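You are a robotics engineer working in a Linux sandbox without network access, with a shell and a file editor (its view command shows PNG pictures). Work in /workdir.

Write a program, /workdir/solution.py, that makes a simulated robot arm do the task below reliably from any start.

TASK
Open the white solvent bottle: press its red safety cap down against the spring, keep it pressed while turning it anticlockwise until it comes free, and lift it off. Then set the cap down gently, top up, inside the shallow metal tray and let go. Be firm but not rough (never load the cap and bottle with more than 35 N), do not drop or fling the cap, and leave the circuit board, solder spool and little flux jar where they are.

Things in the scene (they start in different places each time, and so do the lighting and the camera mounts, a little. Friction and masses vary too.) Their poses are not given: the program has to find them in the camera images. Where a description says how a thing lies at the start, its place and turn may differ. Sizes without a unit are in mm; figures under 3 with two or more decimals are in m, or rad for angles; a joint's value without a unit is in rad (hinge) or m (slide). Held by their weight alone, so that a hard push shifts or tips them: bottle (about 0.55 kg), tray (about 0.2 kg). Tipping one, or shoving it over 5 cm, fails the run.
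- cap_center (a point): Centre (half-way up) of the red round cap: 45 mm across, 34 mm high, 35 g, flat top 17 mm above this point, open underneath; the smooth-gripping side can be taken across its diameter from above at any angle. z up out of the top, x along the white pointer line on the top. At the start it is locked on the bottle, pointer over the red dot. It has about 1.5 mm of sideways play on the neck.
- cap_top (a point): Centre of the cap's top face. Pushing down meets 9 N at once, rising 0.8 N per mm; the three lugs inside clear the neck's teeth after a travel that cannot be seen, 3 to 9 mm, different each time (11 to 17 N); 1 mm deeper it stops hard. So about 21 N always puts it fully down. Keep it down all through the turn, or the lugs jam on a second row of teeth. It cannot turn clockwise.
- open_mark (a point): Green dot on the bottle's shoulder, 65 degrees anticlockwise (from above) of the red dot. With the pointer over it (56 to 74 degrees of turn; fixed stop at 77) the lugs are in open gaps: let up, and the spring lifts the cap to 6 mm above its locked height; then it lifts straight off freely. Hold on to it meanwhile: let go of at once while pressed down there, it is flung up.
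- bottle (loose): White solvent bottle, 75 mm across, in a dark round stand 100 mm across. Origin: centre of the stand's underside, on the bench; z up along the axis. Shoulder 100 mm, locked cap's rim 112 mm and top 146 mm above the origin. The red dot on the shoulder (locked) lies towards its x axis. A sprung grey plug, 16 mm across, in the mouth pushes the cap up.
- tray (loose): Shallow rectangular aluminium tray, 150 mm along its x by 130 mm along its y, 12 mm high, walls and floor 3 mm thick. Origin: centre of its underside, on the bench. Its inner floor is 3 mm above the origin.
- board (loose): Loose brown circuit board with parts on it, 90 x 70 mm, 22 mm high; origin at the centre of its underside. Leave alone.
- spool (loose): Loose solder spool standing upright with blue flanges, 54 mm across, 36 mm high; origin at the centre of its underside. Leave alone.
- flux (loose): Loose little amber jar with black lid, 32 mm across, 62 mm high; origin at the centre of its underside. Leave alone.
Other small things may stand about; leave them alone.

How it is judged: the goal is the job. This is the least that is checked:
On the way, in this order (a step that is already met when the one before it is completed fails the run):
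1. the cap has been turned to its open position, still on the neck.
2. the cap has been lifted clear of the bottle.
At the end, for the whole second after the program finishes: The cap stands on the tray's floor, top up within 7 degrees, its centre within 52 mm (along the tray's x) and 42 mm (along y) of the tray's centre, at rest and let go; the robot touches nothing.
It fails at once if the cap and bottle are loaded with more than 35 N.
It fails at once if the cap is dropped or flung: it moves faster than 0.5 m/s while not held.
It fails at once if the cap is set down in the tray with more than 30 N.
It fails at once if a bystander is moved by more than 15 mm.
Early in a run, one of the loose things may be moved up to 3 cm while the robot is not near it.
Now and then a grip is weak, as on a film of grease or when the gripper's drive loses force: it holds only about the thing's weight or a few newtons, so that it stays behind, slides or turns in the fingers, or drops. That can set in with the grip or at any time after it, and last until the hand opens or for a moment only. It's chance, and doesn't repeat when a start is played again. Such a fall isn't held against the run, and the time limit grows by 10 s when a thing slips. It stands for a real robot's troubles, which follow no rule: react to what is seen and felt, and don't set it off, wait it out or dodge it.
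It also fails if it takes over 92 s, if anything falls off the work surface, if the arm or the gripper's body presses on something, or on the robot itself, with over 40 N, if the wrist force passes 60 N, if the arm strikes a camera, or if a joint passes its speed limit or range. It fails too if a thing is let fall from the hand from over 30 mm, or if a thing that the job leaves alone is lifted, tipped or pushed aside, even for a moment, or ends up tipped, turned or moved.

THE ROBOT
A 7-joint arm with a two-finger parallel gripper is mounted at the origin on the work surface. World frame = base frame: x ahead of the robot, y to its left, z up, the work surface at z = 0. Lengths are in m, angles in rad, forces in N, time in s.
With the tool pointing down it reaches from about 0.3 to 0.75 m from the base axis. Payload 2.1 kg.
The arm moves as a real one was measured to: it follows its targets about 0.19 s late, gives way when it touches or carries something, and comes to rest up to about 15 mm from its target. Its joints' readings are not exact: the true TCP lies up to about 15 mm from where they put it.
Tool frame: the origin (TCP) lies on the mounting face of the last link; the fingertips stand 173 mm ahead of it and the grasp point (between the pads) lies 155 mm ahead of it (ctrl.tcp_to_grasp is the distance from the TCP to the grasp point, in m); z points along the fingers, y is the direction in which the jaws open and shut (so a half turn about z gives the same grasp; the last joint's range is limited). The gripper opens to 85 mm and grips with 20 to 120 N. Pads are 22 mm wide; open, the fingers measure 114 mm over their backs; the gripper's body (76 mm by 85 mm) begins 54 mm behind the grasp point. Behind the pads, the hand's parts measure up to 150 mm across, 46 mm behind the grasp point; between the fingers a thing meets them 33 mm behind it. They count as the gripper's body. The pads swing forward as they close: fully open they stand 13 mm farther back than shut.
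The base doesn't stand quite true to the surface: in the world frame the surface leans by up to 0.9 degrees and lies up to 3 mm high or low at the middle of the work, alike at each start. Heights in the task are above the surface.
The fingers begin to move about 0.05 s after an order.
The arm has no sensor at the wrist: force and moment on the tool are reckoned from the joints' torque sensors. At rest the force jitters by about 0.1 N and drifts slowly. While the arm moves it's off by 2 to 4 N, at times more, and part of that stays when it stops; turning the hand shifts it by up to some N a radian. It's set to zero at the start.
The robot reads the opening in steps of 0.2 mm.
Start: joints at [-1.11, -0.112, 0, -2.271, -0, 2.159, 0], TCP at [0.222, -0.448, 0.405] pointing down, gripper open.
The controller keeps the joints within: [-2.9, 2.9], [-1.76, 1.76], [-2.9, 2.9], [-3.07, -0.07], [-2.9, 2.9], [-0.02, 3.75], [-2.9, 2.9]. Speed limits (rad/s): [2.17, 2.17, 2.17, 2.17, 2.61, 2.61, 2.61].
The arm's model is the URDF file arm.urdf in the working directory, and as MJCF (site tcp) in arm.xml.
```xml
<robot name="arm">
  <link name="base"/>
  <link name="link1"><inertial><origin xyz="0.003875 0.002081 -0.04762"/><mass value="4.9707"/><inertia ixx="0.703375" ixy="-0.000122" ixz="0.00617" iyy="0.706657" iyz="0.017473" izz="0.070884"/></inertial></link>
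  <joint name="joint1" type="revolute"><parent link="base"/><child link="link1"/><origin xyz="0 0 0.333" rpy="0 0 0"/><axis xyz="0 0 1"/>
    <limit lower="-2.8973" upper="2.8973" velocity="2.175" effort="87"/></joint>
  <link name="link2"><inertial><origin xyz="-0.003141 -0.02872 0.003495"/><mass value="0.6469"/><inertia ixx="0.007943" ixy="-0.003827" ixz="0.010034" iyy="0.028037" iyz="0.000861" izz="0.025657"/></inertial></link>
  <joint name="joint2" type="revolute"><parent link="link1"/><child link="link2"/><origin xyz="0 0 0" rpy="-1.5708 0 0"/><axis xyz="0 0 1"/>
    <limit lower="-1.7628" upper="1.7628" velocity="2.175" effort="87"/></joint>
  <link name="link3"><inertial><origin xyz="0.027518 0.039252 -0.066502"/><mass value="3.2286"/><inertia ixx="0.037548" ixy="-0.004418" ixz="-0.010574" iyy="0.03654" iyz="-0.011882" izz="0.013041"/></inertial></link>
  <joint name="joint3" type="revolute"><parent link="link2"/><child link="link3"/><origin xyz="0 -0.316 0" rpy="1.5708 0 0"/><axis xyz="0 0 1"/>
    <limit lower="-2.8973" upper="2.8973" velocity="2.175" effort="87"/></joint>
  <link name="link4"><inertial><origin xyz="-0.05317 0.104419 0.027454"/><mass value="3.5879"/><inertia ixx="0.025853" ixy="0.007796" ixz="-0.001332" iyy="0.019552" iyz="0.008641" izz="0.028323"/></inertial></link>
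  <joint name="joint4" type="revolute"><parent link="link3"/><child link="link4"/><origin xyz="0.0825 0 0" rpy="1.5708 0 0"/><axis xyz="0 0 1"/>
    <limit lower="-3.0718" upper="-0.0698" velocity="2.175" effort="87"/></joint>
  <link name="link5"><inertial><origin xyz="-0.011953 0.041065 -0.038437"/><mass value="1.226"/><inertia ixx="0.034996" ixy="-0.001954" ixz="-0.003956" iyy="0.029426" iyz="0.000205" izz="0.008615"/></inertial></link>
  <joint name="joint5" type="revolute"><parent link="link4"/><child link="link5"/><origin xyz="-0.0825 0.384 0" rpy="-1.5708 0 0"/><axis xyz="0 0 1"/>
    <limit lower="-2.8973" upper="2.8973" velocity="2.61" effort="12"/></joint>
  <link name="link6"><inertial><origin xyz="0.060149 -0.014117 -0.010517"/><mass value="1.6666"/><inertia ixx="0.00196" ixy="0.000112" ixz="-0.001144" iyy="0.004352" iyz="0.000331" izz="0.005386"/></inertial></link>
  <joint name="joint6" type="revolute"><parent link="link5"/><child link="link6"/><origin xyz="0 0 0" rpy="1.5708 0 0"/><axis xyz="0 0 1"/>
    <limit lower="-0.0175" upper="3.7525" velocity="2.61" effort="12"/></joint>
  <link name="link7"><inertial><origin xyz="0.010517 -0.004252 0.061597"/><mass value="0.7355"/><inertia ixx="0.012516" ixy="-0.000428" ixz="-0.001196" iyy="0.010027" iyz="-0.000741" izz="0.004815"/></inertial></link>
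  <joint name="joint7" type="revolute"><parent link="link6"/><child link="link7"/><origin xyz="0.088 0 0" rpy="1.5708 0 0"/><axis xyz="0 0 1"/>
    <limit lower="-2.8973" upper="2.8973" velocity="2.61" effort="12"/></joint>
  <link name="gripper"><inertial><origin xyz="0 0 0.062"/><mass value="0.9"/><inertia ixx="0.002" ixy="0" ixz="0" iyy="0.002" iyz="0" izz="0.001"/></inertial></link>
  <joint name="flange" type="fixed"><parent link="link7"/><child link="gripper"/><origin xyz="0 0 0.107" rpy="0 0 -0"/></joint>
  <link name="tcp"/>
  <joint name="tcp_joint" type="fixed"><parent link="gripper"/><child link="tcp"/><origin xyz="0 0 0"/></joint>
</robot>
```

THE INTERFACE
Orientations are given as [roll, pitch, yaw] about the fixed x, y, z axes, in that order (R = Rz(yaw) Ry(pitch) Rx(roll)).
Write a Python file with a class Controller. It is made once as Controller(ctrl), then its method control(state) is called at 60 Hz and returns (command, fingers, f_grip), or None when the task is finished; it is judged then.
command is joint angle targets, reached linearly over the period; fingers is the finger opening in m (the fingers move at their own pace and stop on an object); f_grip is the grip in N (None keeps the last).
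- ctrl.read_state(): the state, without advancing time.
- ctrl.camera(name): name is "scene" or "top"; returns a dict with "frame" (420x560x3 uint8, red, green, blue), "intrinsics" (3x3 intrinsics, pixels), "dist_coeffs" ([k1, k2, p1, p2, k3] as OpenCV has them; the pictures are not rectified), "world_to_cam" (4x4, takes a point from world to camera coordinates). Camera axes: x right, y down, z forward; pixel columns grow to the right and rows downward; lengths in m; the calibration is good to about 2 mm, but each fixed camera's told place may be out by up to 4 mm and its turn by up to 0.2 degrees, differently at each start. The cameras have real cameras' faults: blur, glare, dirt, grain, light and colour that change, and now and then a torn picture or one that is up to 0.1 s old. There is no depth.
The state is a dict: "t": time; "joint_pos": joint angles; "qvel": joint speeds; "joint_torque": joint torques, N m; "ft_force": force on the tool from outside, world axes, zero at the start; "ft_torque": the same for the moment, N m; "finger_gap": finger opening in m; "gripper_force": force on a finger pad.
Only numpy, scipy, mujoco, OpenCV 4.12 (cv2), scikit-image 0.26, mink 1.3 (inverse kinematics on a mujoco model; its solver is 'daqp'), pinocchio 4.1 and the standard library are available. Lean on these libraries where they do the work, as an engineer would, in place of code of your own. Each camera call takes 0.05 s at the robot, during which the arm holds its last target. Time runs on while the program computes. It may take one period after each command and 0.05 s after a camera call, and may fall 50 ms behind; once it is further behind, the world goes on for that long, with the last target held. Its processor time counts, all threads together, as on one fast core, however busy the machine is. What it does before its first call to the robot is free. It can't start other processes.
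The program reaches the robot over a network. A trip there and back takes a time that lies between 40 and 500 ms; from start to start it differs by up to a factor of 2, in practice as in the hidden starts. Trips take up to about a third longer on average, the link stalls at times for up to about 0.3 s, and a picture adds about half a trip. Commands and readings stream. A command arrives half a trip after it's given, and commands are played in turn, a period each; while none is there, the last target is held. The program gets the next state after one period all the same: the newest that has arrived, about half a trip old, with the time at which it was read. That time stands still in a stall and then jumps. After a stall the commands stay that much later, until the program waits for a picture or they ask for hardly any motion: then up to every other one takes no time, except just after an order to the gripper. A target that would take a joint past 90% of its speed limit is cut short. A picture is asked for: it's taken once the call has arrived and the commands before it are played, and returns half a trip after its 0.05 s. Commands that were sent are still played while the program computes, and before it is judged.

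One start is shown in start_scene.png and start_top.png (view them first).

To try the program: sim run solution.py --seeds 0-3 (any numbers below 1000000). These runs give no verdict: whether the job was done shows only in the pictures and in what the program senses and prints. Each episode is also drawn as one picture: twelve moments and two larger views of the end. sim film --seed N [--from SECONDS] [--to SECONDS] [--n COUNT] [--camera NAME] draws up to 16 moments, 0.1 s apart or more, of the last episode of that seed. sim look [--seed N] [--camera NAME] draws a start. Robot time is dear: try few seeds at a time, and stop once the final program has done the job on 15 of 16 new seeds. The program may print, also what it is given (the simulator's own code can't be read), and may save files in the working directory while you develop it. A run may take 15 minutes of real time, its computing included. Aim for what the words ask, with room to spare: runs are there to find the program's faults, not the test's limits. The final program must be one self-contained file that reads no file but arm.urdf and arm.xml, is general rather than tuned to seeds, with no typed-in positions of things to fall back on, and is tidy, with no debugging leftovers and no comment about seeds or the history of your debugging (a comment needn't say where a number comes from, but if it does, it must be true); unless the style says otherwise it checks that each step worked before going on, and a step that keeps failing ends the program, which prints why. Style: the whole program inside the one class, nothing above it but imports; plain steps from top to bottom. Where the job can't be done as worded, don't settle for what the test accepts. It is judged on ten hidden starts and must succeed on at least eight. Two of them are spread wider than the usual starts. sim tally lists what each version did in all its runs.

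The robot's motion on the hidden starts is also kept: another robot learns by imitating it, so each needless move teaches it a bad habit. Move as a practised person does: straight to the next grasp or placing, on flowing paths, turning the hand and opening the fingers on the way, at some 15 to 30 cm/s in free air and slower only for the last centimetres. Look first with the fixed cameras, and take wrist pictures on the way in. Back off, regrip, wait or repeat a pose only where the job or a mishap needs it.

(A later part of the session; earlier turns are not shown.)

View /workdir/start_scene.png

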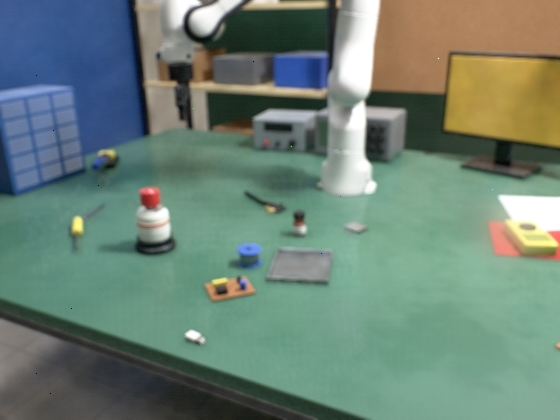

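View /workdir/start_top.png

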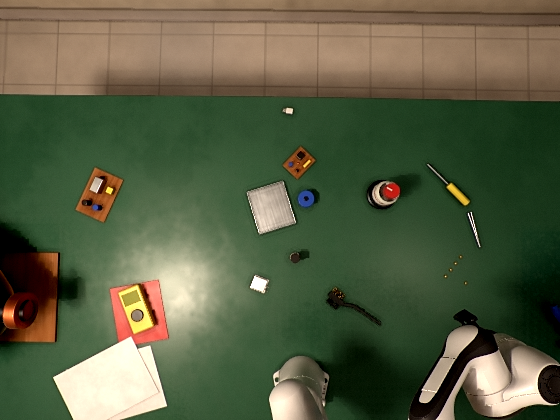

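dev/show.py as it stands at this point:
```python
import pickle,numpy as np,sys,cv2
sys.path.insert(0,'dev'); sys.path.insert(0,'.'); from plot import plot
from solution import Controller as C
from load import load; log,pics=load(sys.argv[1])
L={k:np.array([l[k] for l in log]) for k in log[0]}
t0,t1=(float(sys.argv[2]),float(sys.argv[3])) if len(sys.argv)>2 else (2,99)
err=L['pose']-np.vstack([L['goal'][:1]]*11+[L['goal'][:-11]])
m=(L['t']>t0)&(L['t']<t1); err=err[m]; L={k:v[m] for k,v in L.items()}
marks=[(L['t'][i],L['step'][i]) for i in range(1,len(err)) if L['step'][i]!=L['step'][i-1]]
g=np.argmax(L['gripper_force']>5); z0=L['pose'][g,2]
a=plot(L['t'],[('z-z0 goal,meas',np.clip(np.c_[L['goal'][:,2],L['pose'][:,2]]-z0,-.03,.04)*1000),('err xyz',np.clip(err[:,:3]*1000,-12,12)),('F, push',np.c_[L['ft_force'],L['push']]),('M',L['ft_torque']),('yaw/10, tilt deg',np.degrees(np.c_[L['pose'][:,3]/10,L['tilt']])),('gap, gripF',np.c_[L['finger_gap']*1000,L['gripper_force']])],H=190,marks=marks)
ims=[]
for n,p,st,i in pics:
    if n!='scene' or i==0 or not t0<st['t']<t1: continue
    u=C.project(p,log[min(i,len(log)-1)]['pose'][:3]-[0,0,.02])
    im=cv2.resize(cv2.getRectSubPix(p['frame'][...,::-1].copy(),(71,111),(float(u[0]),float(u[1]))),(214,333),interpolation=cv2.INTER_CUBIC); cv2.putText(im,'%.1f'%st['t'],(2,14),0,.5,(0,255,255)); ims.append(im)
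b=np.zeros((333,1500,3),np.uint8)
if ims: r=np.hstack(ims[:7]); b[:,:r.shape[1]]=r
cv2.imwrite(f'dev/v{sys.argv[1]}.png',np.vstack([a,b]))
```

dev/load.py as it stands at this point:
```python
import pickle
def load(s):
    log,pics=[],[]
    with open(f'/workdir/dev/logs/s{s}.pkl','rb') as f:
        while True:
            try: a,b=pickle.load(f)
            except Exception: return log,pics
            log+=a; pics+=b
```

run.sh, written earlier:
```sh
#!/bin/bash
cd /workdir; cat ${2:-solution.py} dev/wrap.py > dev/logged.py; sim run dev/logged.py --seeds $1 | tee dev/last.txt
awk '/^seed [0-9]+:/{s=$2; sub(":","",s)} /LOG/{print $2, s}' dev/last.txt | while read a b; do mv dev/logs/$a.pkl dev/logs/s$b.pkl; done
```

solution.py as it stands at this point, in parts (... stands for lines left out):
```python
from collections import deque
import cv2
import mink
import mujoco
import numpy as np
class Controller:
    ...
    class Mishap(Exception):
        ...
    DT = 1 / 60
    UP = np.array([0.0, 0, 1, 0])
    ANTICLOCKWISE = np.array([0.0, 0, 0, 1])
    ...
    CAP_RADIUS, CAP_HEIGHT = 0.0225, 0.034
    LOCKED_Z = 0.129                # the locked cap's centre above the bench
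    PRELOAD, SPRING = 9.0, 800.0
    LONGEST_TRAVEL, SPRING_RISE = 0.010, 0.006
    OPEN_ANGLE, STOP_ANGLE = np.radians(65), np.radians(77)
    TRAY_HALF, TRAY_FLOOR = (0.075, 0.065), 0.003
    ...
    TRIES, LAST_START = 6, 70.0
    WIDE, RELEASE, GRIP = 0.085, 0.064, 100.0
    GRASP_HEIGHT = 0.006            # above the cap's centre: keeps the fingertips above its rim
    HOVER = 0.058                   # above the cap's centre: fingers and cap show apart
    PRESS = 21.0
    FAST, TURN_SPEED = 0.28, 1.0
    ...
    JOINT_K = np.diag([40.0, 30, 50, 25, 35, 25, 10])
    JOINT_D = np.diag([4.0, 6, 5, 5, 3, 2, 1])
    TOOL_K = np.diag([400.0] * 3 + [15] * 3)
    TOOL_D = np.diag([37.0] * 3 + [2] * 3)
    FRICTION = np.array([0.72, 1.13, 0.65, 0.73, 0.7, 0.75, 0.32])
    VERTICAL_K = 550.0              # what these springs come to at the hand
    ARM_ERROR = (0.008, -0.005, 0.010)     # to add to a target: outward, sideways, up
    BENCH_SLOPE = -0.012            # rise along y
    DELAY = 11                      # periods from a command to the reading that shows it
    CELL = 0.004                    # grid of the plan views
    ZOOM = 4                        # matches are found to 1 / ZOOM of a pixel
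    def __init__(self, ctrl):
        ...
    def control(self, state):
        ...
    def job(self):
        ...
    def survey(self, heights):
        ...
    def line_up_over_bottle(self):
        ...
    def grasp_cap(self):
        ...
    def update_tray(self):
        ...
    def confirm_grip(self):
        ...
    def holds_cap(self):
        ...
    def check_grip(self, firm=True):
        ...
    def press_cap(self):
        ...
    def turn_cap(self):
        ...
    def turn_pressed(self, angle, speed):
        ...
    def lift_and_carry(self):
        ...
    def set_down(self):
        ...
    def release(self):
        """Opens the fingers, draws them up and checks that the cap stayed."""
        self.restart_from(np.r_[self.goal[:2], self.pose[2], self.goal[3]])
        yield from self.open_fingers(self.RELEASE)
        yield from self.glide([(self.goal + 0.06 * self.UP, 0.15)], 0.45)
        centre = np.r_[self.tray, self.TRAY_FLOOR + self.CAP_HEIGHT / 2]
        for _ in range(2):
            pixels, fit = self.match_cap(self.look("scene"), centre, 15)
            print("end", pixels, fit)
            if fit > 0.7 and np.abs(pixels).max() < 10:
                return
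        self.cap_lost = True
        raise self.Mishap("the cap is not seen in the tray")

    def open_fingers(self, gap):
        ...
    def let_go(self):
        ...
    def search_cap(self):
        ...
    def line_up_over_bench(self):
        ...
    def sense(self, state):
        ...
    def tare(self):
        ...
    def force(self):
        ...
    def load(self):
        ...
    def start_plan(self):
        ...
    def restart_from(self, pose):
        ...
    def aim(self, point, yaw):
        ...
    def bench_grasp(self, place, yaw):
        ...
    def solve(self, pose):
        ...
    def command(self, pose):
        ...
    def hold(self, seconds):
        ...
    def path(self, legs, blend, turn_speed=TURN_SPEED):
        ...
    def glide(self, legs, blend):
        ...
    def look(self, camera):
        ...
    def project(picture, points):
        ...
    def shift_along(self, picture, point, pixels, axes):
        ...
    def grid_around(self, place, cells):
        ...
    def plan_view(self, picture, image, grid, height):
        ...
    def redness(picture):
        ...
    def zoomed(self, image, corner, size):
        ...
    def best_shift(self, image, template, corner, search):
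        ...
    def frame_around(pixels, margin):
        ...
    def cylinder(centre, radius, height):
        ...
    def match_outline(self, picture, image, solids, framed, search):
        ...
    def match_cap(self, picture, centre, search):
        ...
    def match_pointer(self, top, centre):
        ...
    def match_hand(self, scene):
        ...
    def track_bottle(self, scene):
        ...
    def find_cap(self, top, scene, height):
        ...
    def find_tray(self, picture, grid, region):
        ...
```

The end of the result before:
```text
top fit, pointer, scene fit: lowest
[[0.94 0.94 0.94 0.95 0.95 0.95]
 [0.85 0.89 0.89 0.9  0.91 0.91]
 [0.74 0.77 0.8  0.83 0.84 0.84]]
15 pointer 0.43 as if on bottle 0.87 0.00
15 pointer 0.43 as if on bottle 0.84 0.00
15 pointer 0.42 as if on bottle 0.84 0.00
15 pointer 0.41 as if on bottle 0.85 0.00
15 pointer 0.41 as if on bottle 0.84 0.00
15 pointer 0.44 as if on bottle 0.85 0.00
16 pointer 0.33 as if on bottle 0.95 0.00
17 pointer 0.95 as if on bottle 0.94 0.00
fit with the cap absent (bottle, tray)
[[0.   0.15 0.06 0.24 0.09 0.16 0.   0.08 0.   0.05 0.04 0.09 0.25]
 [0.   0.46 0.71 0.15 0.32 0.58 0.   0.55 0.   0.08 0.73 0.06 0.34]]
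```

```bash
cd /workdir; sed -i 's/if fit > 0.7 and np.abs(pixels)/if fit > 0.8 and np.abs(pixels)/' solution.py
cat > dev/fault.py <<'E'


_Clean = Controller
class Controller(_Clean):
    def control(s, st):
        r = super().control(st)
        if r is None: return r
        g=s.steps; names=[]
        while g is not None: names.append(g.gi_code.co_name); g=g.gi_yieldfrom
        s._n = getattr(s,'_n',0) + (STEP in names)
        if s._n >= COUNT and not getattr(s,'_over',False):
            if r[1] > 0.05: s._over = True
            else: return r[0], 0.0449, r[2]
        return r
E
i=18; for f in "'turn_cap',40" "'turn_cap',76" "'lift_and_carry',25" "'press_cap',50"; do (cat solution.py dev/fault.py; echo "STEP,COUNT=$f") > dev/probe.py; echo "== $f"; dev/run.sh $i dev/probe.py | grep -v -e LOG -e survey -e 'tray ' ; python dev/show.py $i; i=$((i+1)); done
```

```text
== 'turn_cap',40
seed 18: ran (20.33 s, 0.13 s of it while the program computed)
  peaks (forces smoothed over 0.04 s; joint_speed as a share of its limit): {'wrist_N': 22.18, 'joint_speed': 0.4}
  printed:
    hover 3.3333 [5.25 4.25] 0.9424745440483093 [0. 0. 0.] 0.9910423159599304 [0.75 1.  ] 0.8486839532852173 [ 0.00040448 -0.00057516 -0.00184443]
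    pressed 19.036772294259627 18.03333333333333 0.0055731874318079855
    At 7.1 s: the grip is weak.
    let go 21.372052179094464 [-3.69033537e-04  2.39292409e-05 -5.57542414e-03  4.61109910e-01] 26.561228259811145 23.40073078928981
    hover 8.7833 [5.5  4.75] 0.9351246953010559 [0.0030585 0.0006478 0.       ] 0.9626038074493408 [0.75 0.75] 0.850729763507843 [ 6.65575094e-04 -9.46427247e-04 -1.31679742e-05]
    pressed 18.857014792291213 18.18333333333333 0.005587531250851596
    caught? -1.4265167104762442 0.24086258160236018 [0.00289348 0.00731061 0.06485938 0.68002789]
    down [-0.00013383 -0.00206522  0.00381453  0.00385042] 4.853773920675629 5.012646601360672
    end [0.25 1.  ] 0.9159041047096252
    Done: the cap stands in the tray.
seed 18 drawn, picture: /workdir/pics/film_25_18.png
1 run
== 'turn_cap',76
seed 19: ran (22.84 s, 0.12 s of it while the program computed)
  peaks (forces smoothed over 0.04 s; joint_speed as a share of its limit): {'wrist_N': 20.0, 'joint_speed': 0.4}
  printed:
    hover 2.65 [4.   1.25] 0.9413923025131226 [0. 0. 0.] 0.9957842826843262 [ 0.75 -2.5 ] 0.8751006126403809 [-0.00078688  0.00105906 -0.00259803]
    pressed 19.01107121143373 16.98333333333334 0.00791794082578856
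    At 6.9 s: the grip is weak.
    let go 18.009178503783893 [-2.03729741e-04  1.15914966e-04 -7.66118244e-03  1.05026208e+00] 60.258181143409686 35.687575628980994
    hover 9.7833 [4.  1.5] 0.9449878334999084 [0.00421063 0.00055608 0.        ] 0.9776538610458374 [ 0.25 -5.25] 0.8723229765892029 [-0.00023378  0.00031464  0.0056448 ]
    At 11.6 s: the grip is weak.
    let go 0.6615742685519193 [ 1.81530400e-05  1.04967939e-05 -6.37682956e-06 -3.52120452e-03] 60.258181143409686 53.92704248428345
    hover 13.1083 [3.75 1.5 ] 0.9524551033973694 [0.00581354 0.001714   0.        ] 0.9747066497802734 [ 0.5 -5. ] 0.8755993843078613 [-0.00100304  0.00134999  0.00491721]
    caught? -0.7605748265180863 -0.4393876795739301 [5.02269676e-04 1.07664787e-05 4.98798429e-02 1.64694554e-03]
    down [-0.00084224 -0.00016176  0.00422123 -0.00125056] 6.138622250041017 5.313972524925971
    end [ 1.25 -0.75] 0.9262473583221436
    Done: the cap stands in the tray.
seed 19 drawn, picture: /workdir/pics/film_26_19.png
1 run
== 'lift_and_carry',25
seed 20: ran (19.99 s, 0.12 s of it while the program computed)
  peaks (forces smoothed over 0.04 s; joint_speed as a share of its limit): {'wrist_N': 20.13, 'joint_speed': 0.4}
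  printed:
    hover 2.6083 [3.5 1. ] 0.8947707414627075 [0. 0. 0.] 0.9520999789237976 [1.5  0.25] 0.8350644111633301 [-0.00267041  0.00343469 -0.01119715]
    hover 2.8917 [3.75 1.75] 0.9466966390609741 [0. 0. 0.] 0.9573767781257629 [ 1.75 -1.25] 0.8827051520347595 [-0.00298032  0.0038333  -0.00503042]
    pressed 19.028726794863513 17.583333333333336 0.008377629037058076
    At 8.2 s: the grip is weak.
    let go 11.528152346268863 [ 3.09490660e-05 -1.51353841e-05 -4.63377772e-03  1.13812982e+00] 65.0 28.905643480829895
    hover 10.8667 [3.75 2.  ] 0.9461116194725037 [-0.00580737 -0.00506415  0.        ] 0.897656261920929 [ 1.75 -3.  ] 0.8808320164680481 [-0.00322902  0.00415317  0.0003977 ]
    down [ 0.00046131 -0.00097613  0.00342698  0.00341229] 4.604097117552586 4.554762938100201
    end [ 0.75 -0.75] 0.9009585976600647
    Done: the cap stands in the tray.
seed 20 drawn, picture: /workdir/pics/film_27_20.png
1 run
== 'press_cap',50
seed 21: ran (20.67 s, 0.17 s of it while the program computed)
  peaks (forces smoothed over 0.04 s; joint_speed as a share of its limit): {'wrist_N': 20.17, 'joint_speed': 0.4}
  printed:
    hover 4.2667 [  6. -12.] 0.5994294285774231 [0. 0. 0.] 0.9820942878723145 [-2.25 -2.  ] 0.8883293867111206 [ 0.00393655 -0.00930345 -0.02597097]
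    hover 4.5917 [ 5.5  -4.75] 0.5999660491943359 [0. 0. 0.] 0.9819198250770569 [-2.25 -2.  ] 0.8887806534767151 [ 0.00356412 -0.00842328 -0.0103847 ]
    hover 4.875 [ 5.5  -4.75] 0.6010177135467529 [0. 0. 0.] 0.9819788336753845 [-2.25 -2.  ] 0.8889551162719727 [ 0.00356412 -0.00842328 -0.0103847 ]
    hover 5.1417 [ 5.5  -4.75] 0.6023880243301392 [0. 0. 0.] 0.9817736148834229 [-2.25 -2.  ] 0.8896918296813965 [ 0.00356412 -0.00842328 -0.0103847 ]
    At 8.1 s: the grip is weak.
    let go 13.318573991347709 [-0.00026032 -0.00010094 -0.00690787 -0.00215129] 0.0 29.72770929336548
    pressed 19.398413934099487 17.883333333333333 0.00759841387855445
    down [-0.00056132  0.00031241  0.00250766  0.00442914] 3.746058374395328 3.646459594013136
    end [-1.5  -2.25] 0.9569825530052185
    Done: the cap stands in the tray.
seed 21 drawn, picture: /workdir/pics/film_28_21.png
1 run
```

```bash
cd /workdir; cat > dev/p8.py <<'E'
import sys,numpy as np,cv2
sys.path.insert(0,'dev');sys.path.insert(0,'.'); from load import load; from solution import Controller
class C: tcp_to_grasp=.1547
v=Controller(C()); rows=[]
for s,k in ((21,2),(21,3),(20,2),(20,3)):
    log,pics=load(s); v.scene=pics[1][1]; v.sense(pics[k][2]); p=pics[k][1]; u=np.round(v.project(p,v.pose[:3]))
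    now,bef=(cv2.GaussianBlur(q['frame'].mean(2,dtype=np.float32),(0,0),.7)+5 for q in (p,v.scene))
    r=np.dstack([np.uint8(np.minimum(now/bef,1.2)*200)]*3)
    rows.append(np.vstack([cv2.resize(cv2.getRectSubPix(i,(71,101),tuple(u.tolist())),None,fx=4,fy=4,interpolation=cv2.INTER_CUBIC) for i in (v.scene['frame'][...,::-1].copy(),p['frame'][...,::-1].copy(),r)]))
    print(v.pose, pics[k][2]['qvel'].round(3))
cv2.imwrite('dev/v.png',np.hstack(rows))
E
python dev/p8.py; python dev/show.py 19 5 20
```

View /workdir/dev/v.png

View /workdir/dev/v19.png

```text
[ 0.64477279  0.19397579  0.19279938 -1.17160585] [-0.001 -0.001 -0.001  0.001  0.001  0.001 -0.   ]
[ 0.64478863  0.19396777  0.19283113 -1.17159853] [ 0.002  0.002  0.003 -0.    -0.001  0.002 -0.001]
[ 0.45928707 -0.26520989  0.19922275 -0.90982215] [ 0.001 -0.    -0.002 -0.004  0.002 -0.001  0.   ]
[ 0.45932074 -0.26520875  0.19926136 -0.90980544] [ 0.001 -0.    -0.001  0.002 -0.002  0.001  0.001]
```

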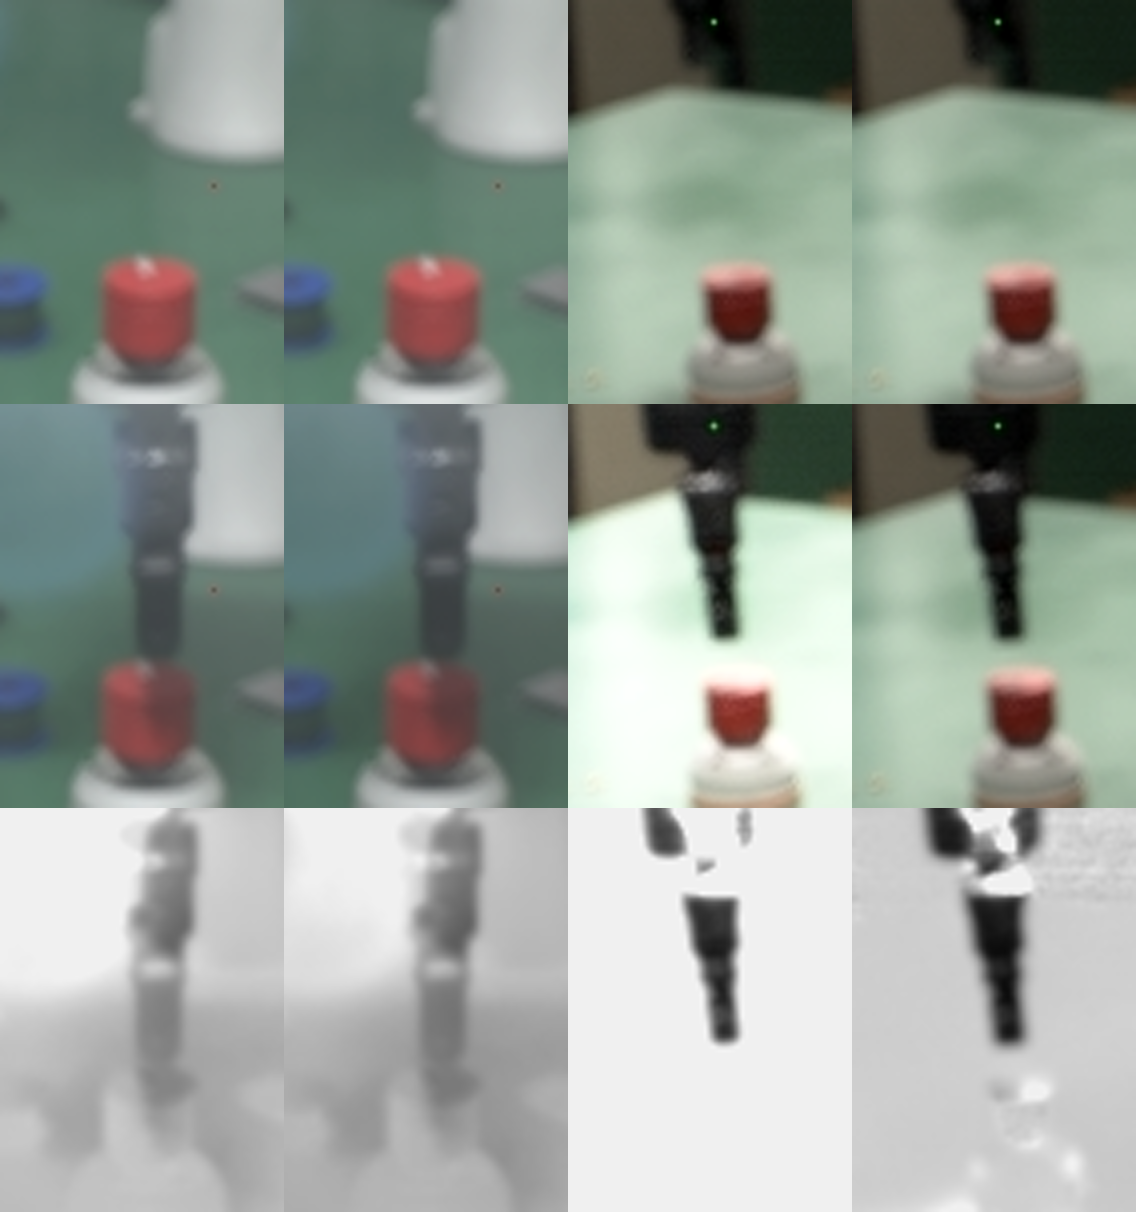

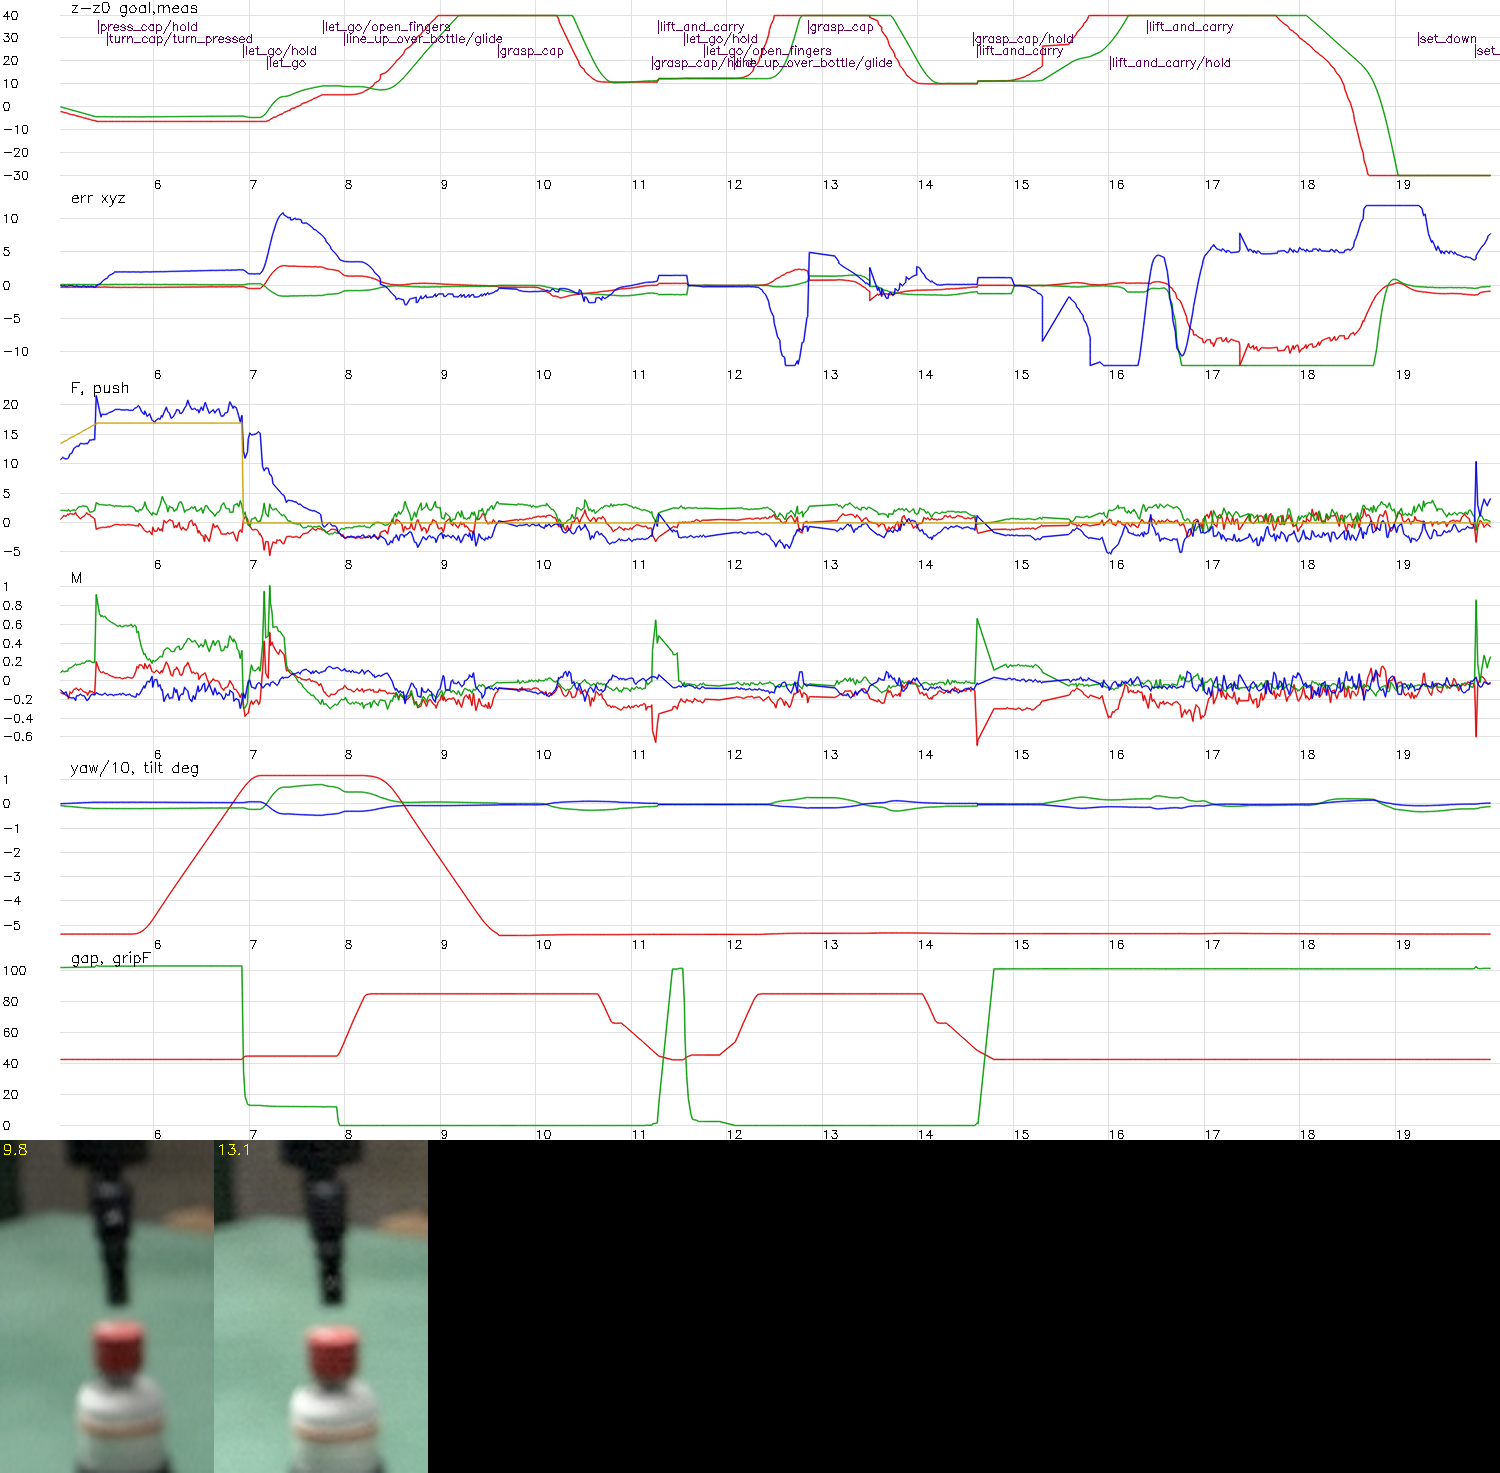

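```bash
cd /workdir; cat > dev/t9.py <<'E'
import sys,cv2,numpy as np
sys.path.insert(0,'dev');sys.path.insert(0,'.'); from load import load; from solution import Controller
np.set_printoptions(precision=2,suppress=True,linewidth=170)
class C: tcp_to_grasp=.1547
class B(Controller):
    def match_hand(self, scene):
        now, before = (cv2.GaussianBlur(p["frame"].mean(axis=2, dtype=np.float32), (0, 0), 0.7) + 5 for p in (scene, self.scene))
        ratio = np.log(now / before)
        dark = 1-np.exp(ratio - cv2.morphologyEx(ratio, cv2.MORPH_CLOSE, np.ones((1, 29))))
        boxes = [(0.011, 0.0425, 0.050, 0.122, 0.157), (0.0135, 0.040, 0.062, 0.075, 0.122)]
        solids = [np.array([[x, side * y, z] for x in (-half, half) for y in (inner, outer) for z in ends]) @ self.tool[:3, :3].T + self.tool[:3, 3] for half, inner, outer, *ends in boxes for side in (-1, 1)]
        return self.match_outline(scene, dark, solids, np.vstack(solids[:2]), 12)
    def match_cap(self, picture, centre, search):
        red = cv2.morphologyEx(self.redness(picture), cv2.MORPH_CLOSE, np.ones((5, 5)))
        cap = self.cylinder(centre, self.CAP_RADIUS, self.CAP_HEIGHT)
        corner, size = self.frame_around(self.project(picture, cap), 4); R=[]
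        for w in (0.2,0.6,1,1.5):
            t = np.zeros(size[::-1] * self.ZOOM, np.float32)
            for solid,val in ((cap,1.),(cap[1::2],w)):
                cv2.fillConvexPoly(t, cv2.convexHull(np.rint((self.project(picture, solid) - corner) * self.ZOOM).astype(np.int32)), val)
            R.append(self.best_shift(red, cv2.GaussianBlur(t, (0, 0), self.ZOOM), corner, search))
        return max(R,key=lambda r:r[1])
a,b=Controller(C()),B(C()); T=[]
for s in range(1,22):
    log,pics=load(s); row=[s]
    c,_=a.find_cap(pics[0][1],pics[1][1],.129); p=pics[2][1]
    for v in (a,b):
        v.scene=pics[1][1]; v.sense(pics[2][2]); yaw=v.pose[3]; g=v.aim(c,yaw)
        h,hf=v.match_hand(p); cp,cf=v.match_cap(p,c,10)
        e=v.shift_along(p,c,v.project(p,c)+cp-v.project(p,g[:3])-h,[[np.cos(yaw),np.sin(yaw),0],[0,0,1]])
        row+=[e@[np.cos(yaw),np.sin(yaw),0]*1000,e[2]*1000,hf,cf]
    T.append(row+list(c[:2]))
T=np.array(T); print(T); print(np.median(T,0)); print(T.std(0))
E
python dev/t9.py
```

```text
[[  1.     4.69   1.28   0.95   0.92   4.84  -0.64   0.95   0.94   0.53  -0.27]
 [  2.    -2.68   2.98   0.9    0.92  -2.21   1.37   0.91   0.92   0.62   0.21]
 [  3.    -5.8   -4.69   0.86   0.94  -5.8   -4.69   0.87   0.95   0.41  -0.15]
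 [  4.     3.46   0.79   0.89   0.92   3.42  -0.25   0.91   0.93   0.63   0.29]
 [  5.    -2.01  -1.61   0.85   0.9   -1.89  -3.57   0.94   0.9    0.55  -0.31]
 [  6.     1.13  -2.84   0.9    0.86   0.52  -5.15   0.9    0.91   0.51   0.15]
 [  7.    -0.76  -2.35   0.9    0.96  -0.38   0.21   0.9    0.96   0.53  -0.2 ]
 [  8.    -1.08   1.36   0.93   0.9   -1.13  -0.43   0.93   0.92   0.44   0.19]
 [  9.    -4.51   1.15   0.93   0.89  -4.49   0.53   0.94   0.89   0.55  -0.11]
 [ 10.     1.56   1.83   0.89   0.81   1.43  -0.36   0.92   0.9    0.54   0.24]
 [ 11.     2.99  -1.52   0.94   0.88   3.49  -3.89   0.94   0.89   0.5    0.13]
 [ 12.     3.01   1.01   0.95   0.84   3.1   -1.48   0.95   0.9    0.57  -0.14]
 [ 13.    -3.11   0.94   0.93   0.92  -3.15   1.57   0.92   0.92   0.52  -0.08]
 [ 14.     5.3   -0.32   0.87   0.92   5.17   2.57   0.93   0.93   0.66  -0.11]
 [ 15.     4.7    1.14   0.95   0.89   4.59  -0.56   0.95   0.91   0.51   0.18]
 [ 16.     0.01  -2.1    0.94   0.81  -0.51  -2.77   0.96   0.87   0.61  -0.19]
 [ 17.     7.5   -0.25   0.91   0.91   7.61   1.93   0.92   0.91   0.54   0.27]
 [ 18.     0.7   -1.84   0.94   0.85   0.79  -3.65   0.95   0.88   0.57  -0.08]
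 [ 19.    -1.32  -2.6    0.94   0.88  -1.26  -3.97   0.95   0.89   0.44  -0.24]
 [ 20.    -4.35 -11.2    0.89   0.84  -4.43  -2.24   0.94   0.89   0.45  -0.26]
 [ 21.    10.1  -25.98   0.6    0.89   8.19  -0.27   0.78   0.89   0.64   0.2 ]]
[11.    0.7  -0.32  0.91  0.89  0.52 -0.56  0.93  0.91  0.54 -0.08]
[6.06 4.05 6.1  0.07 0.04 3.86 2.24 0.04 0.02 0.07 0.2 ]
```

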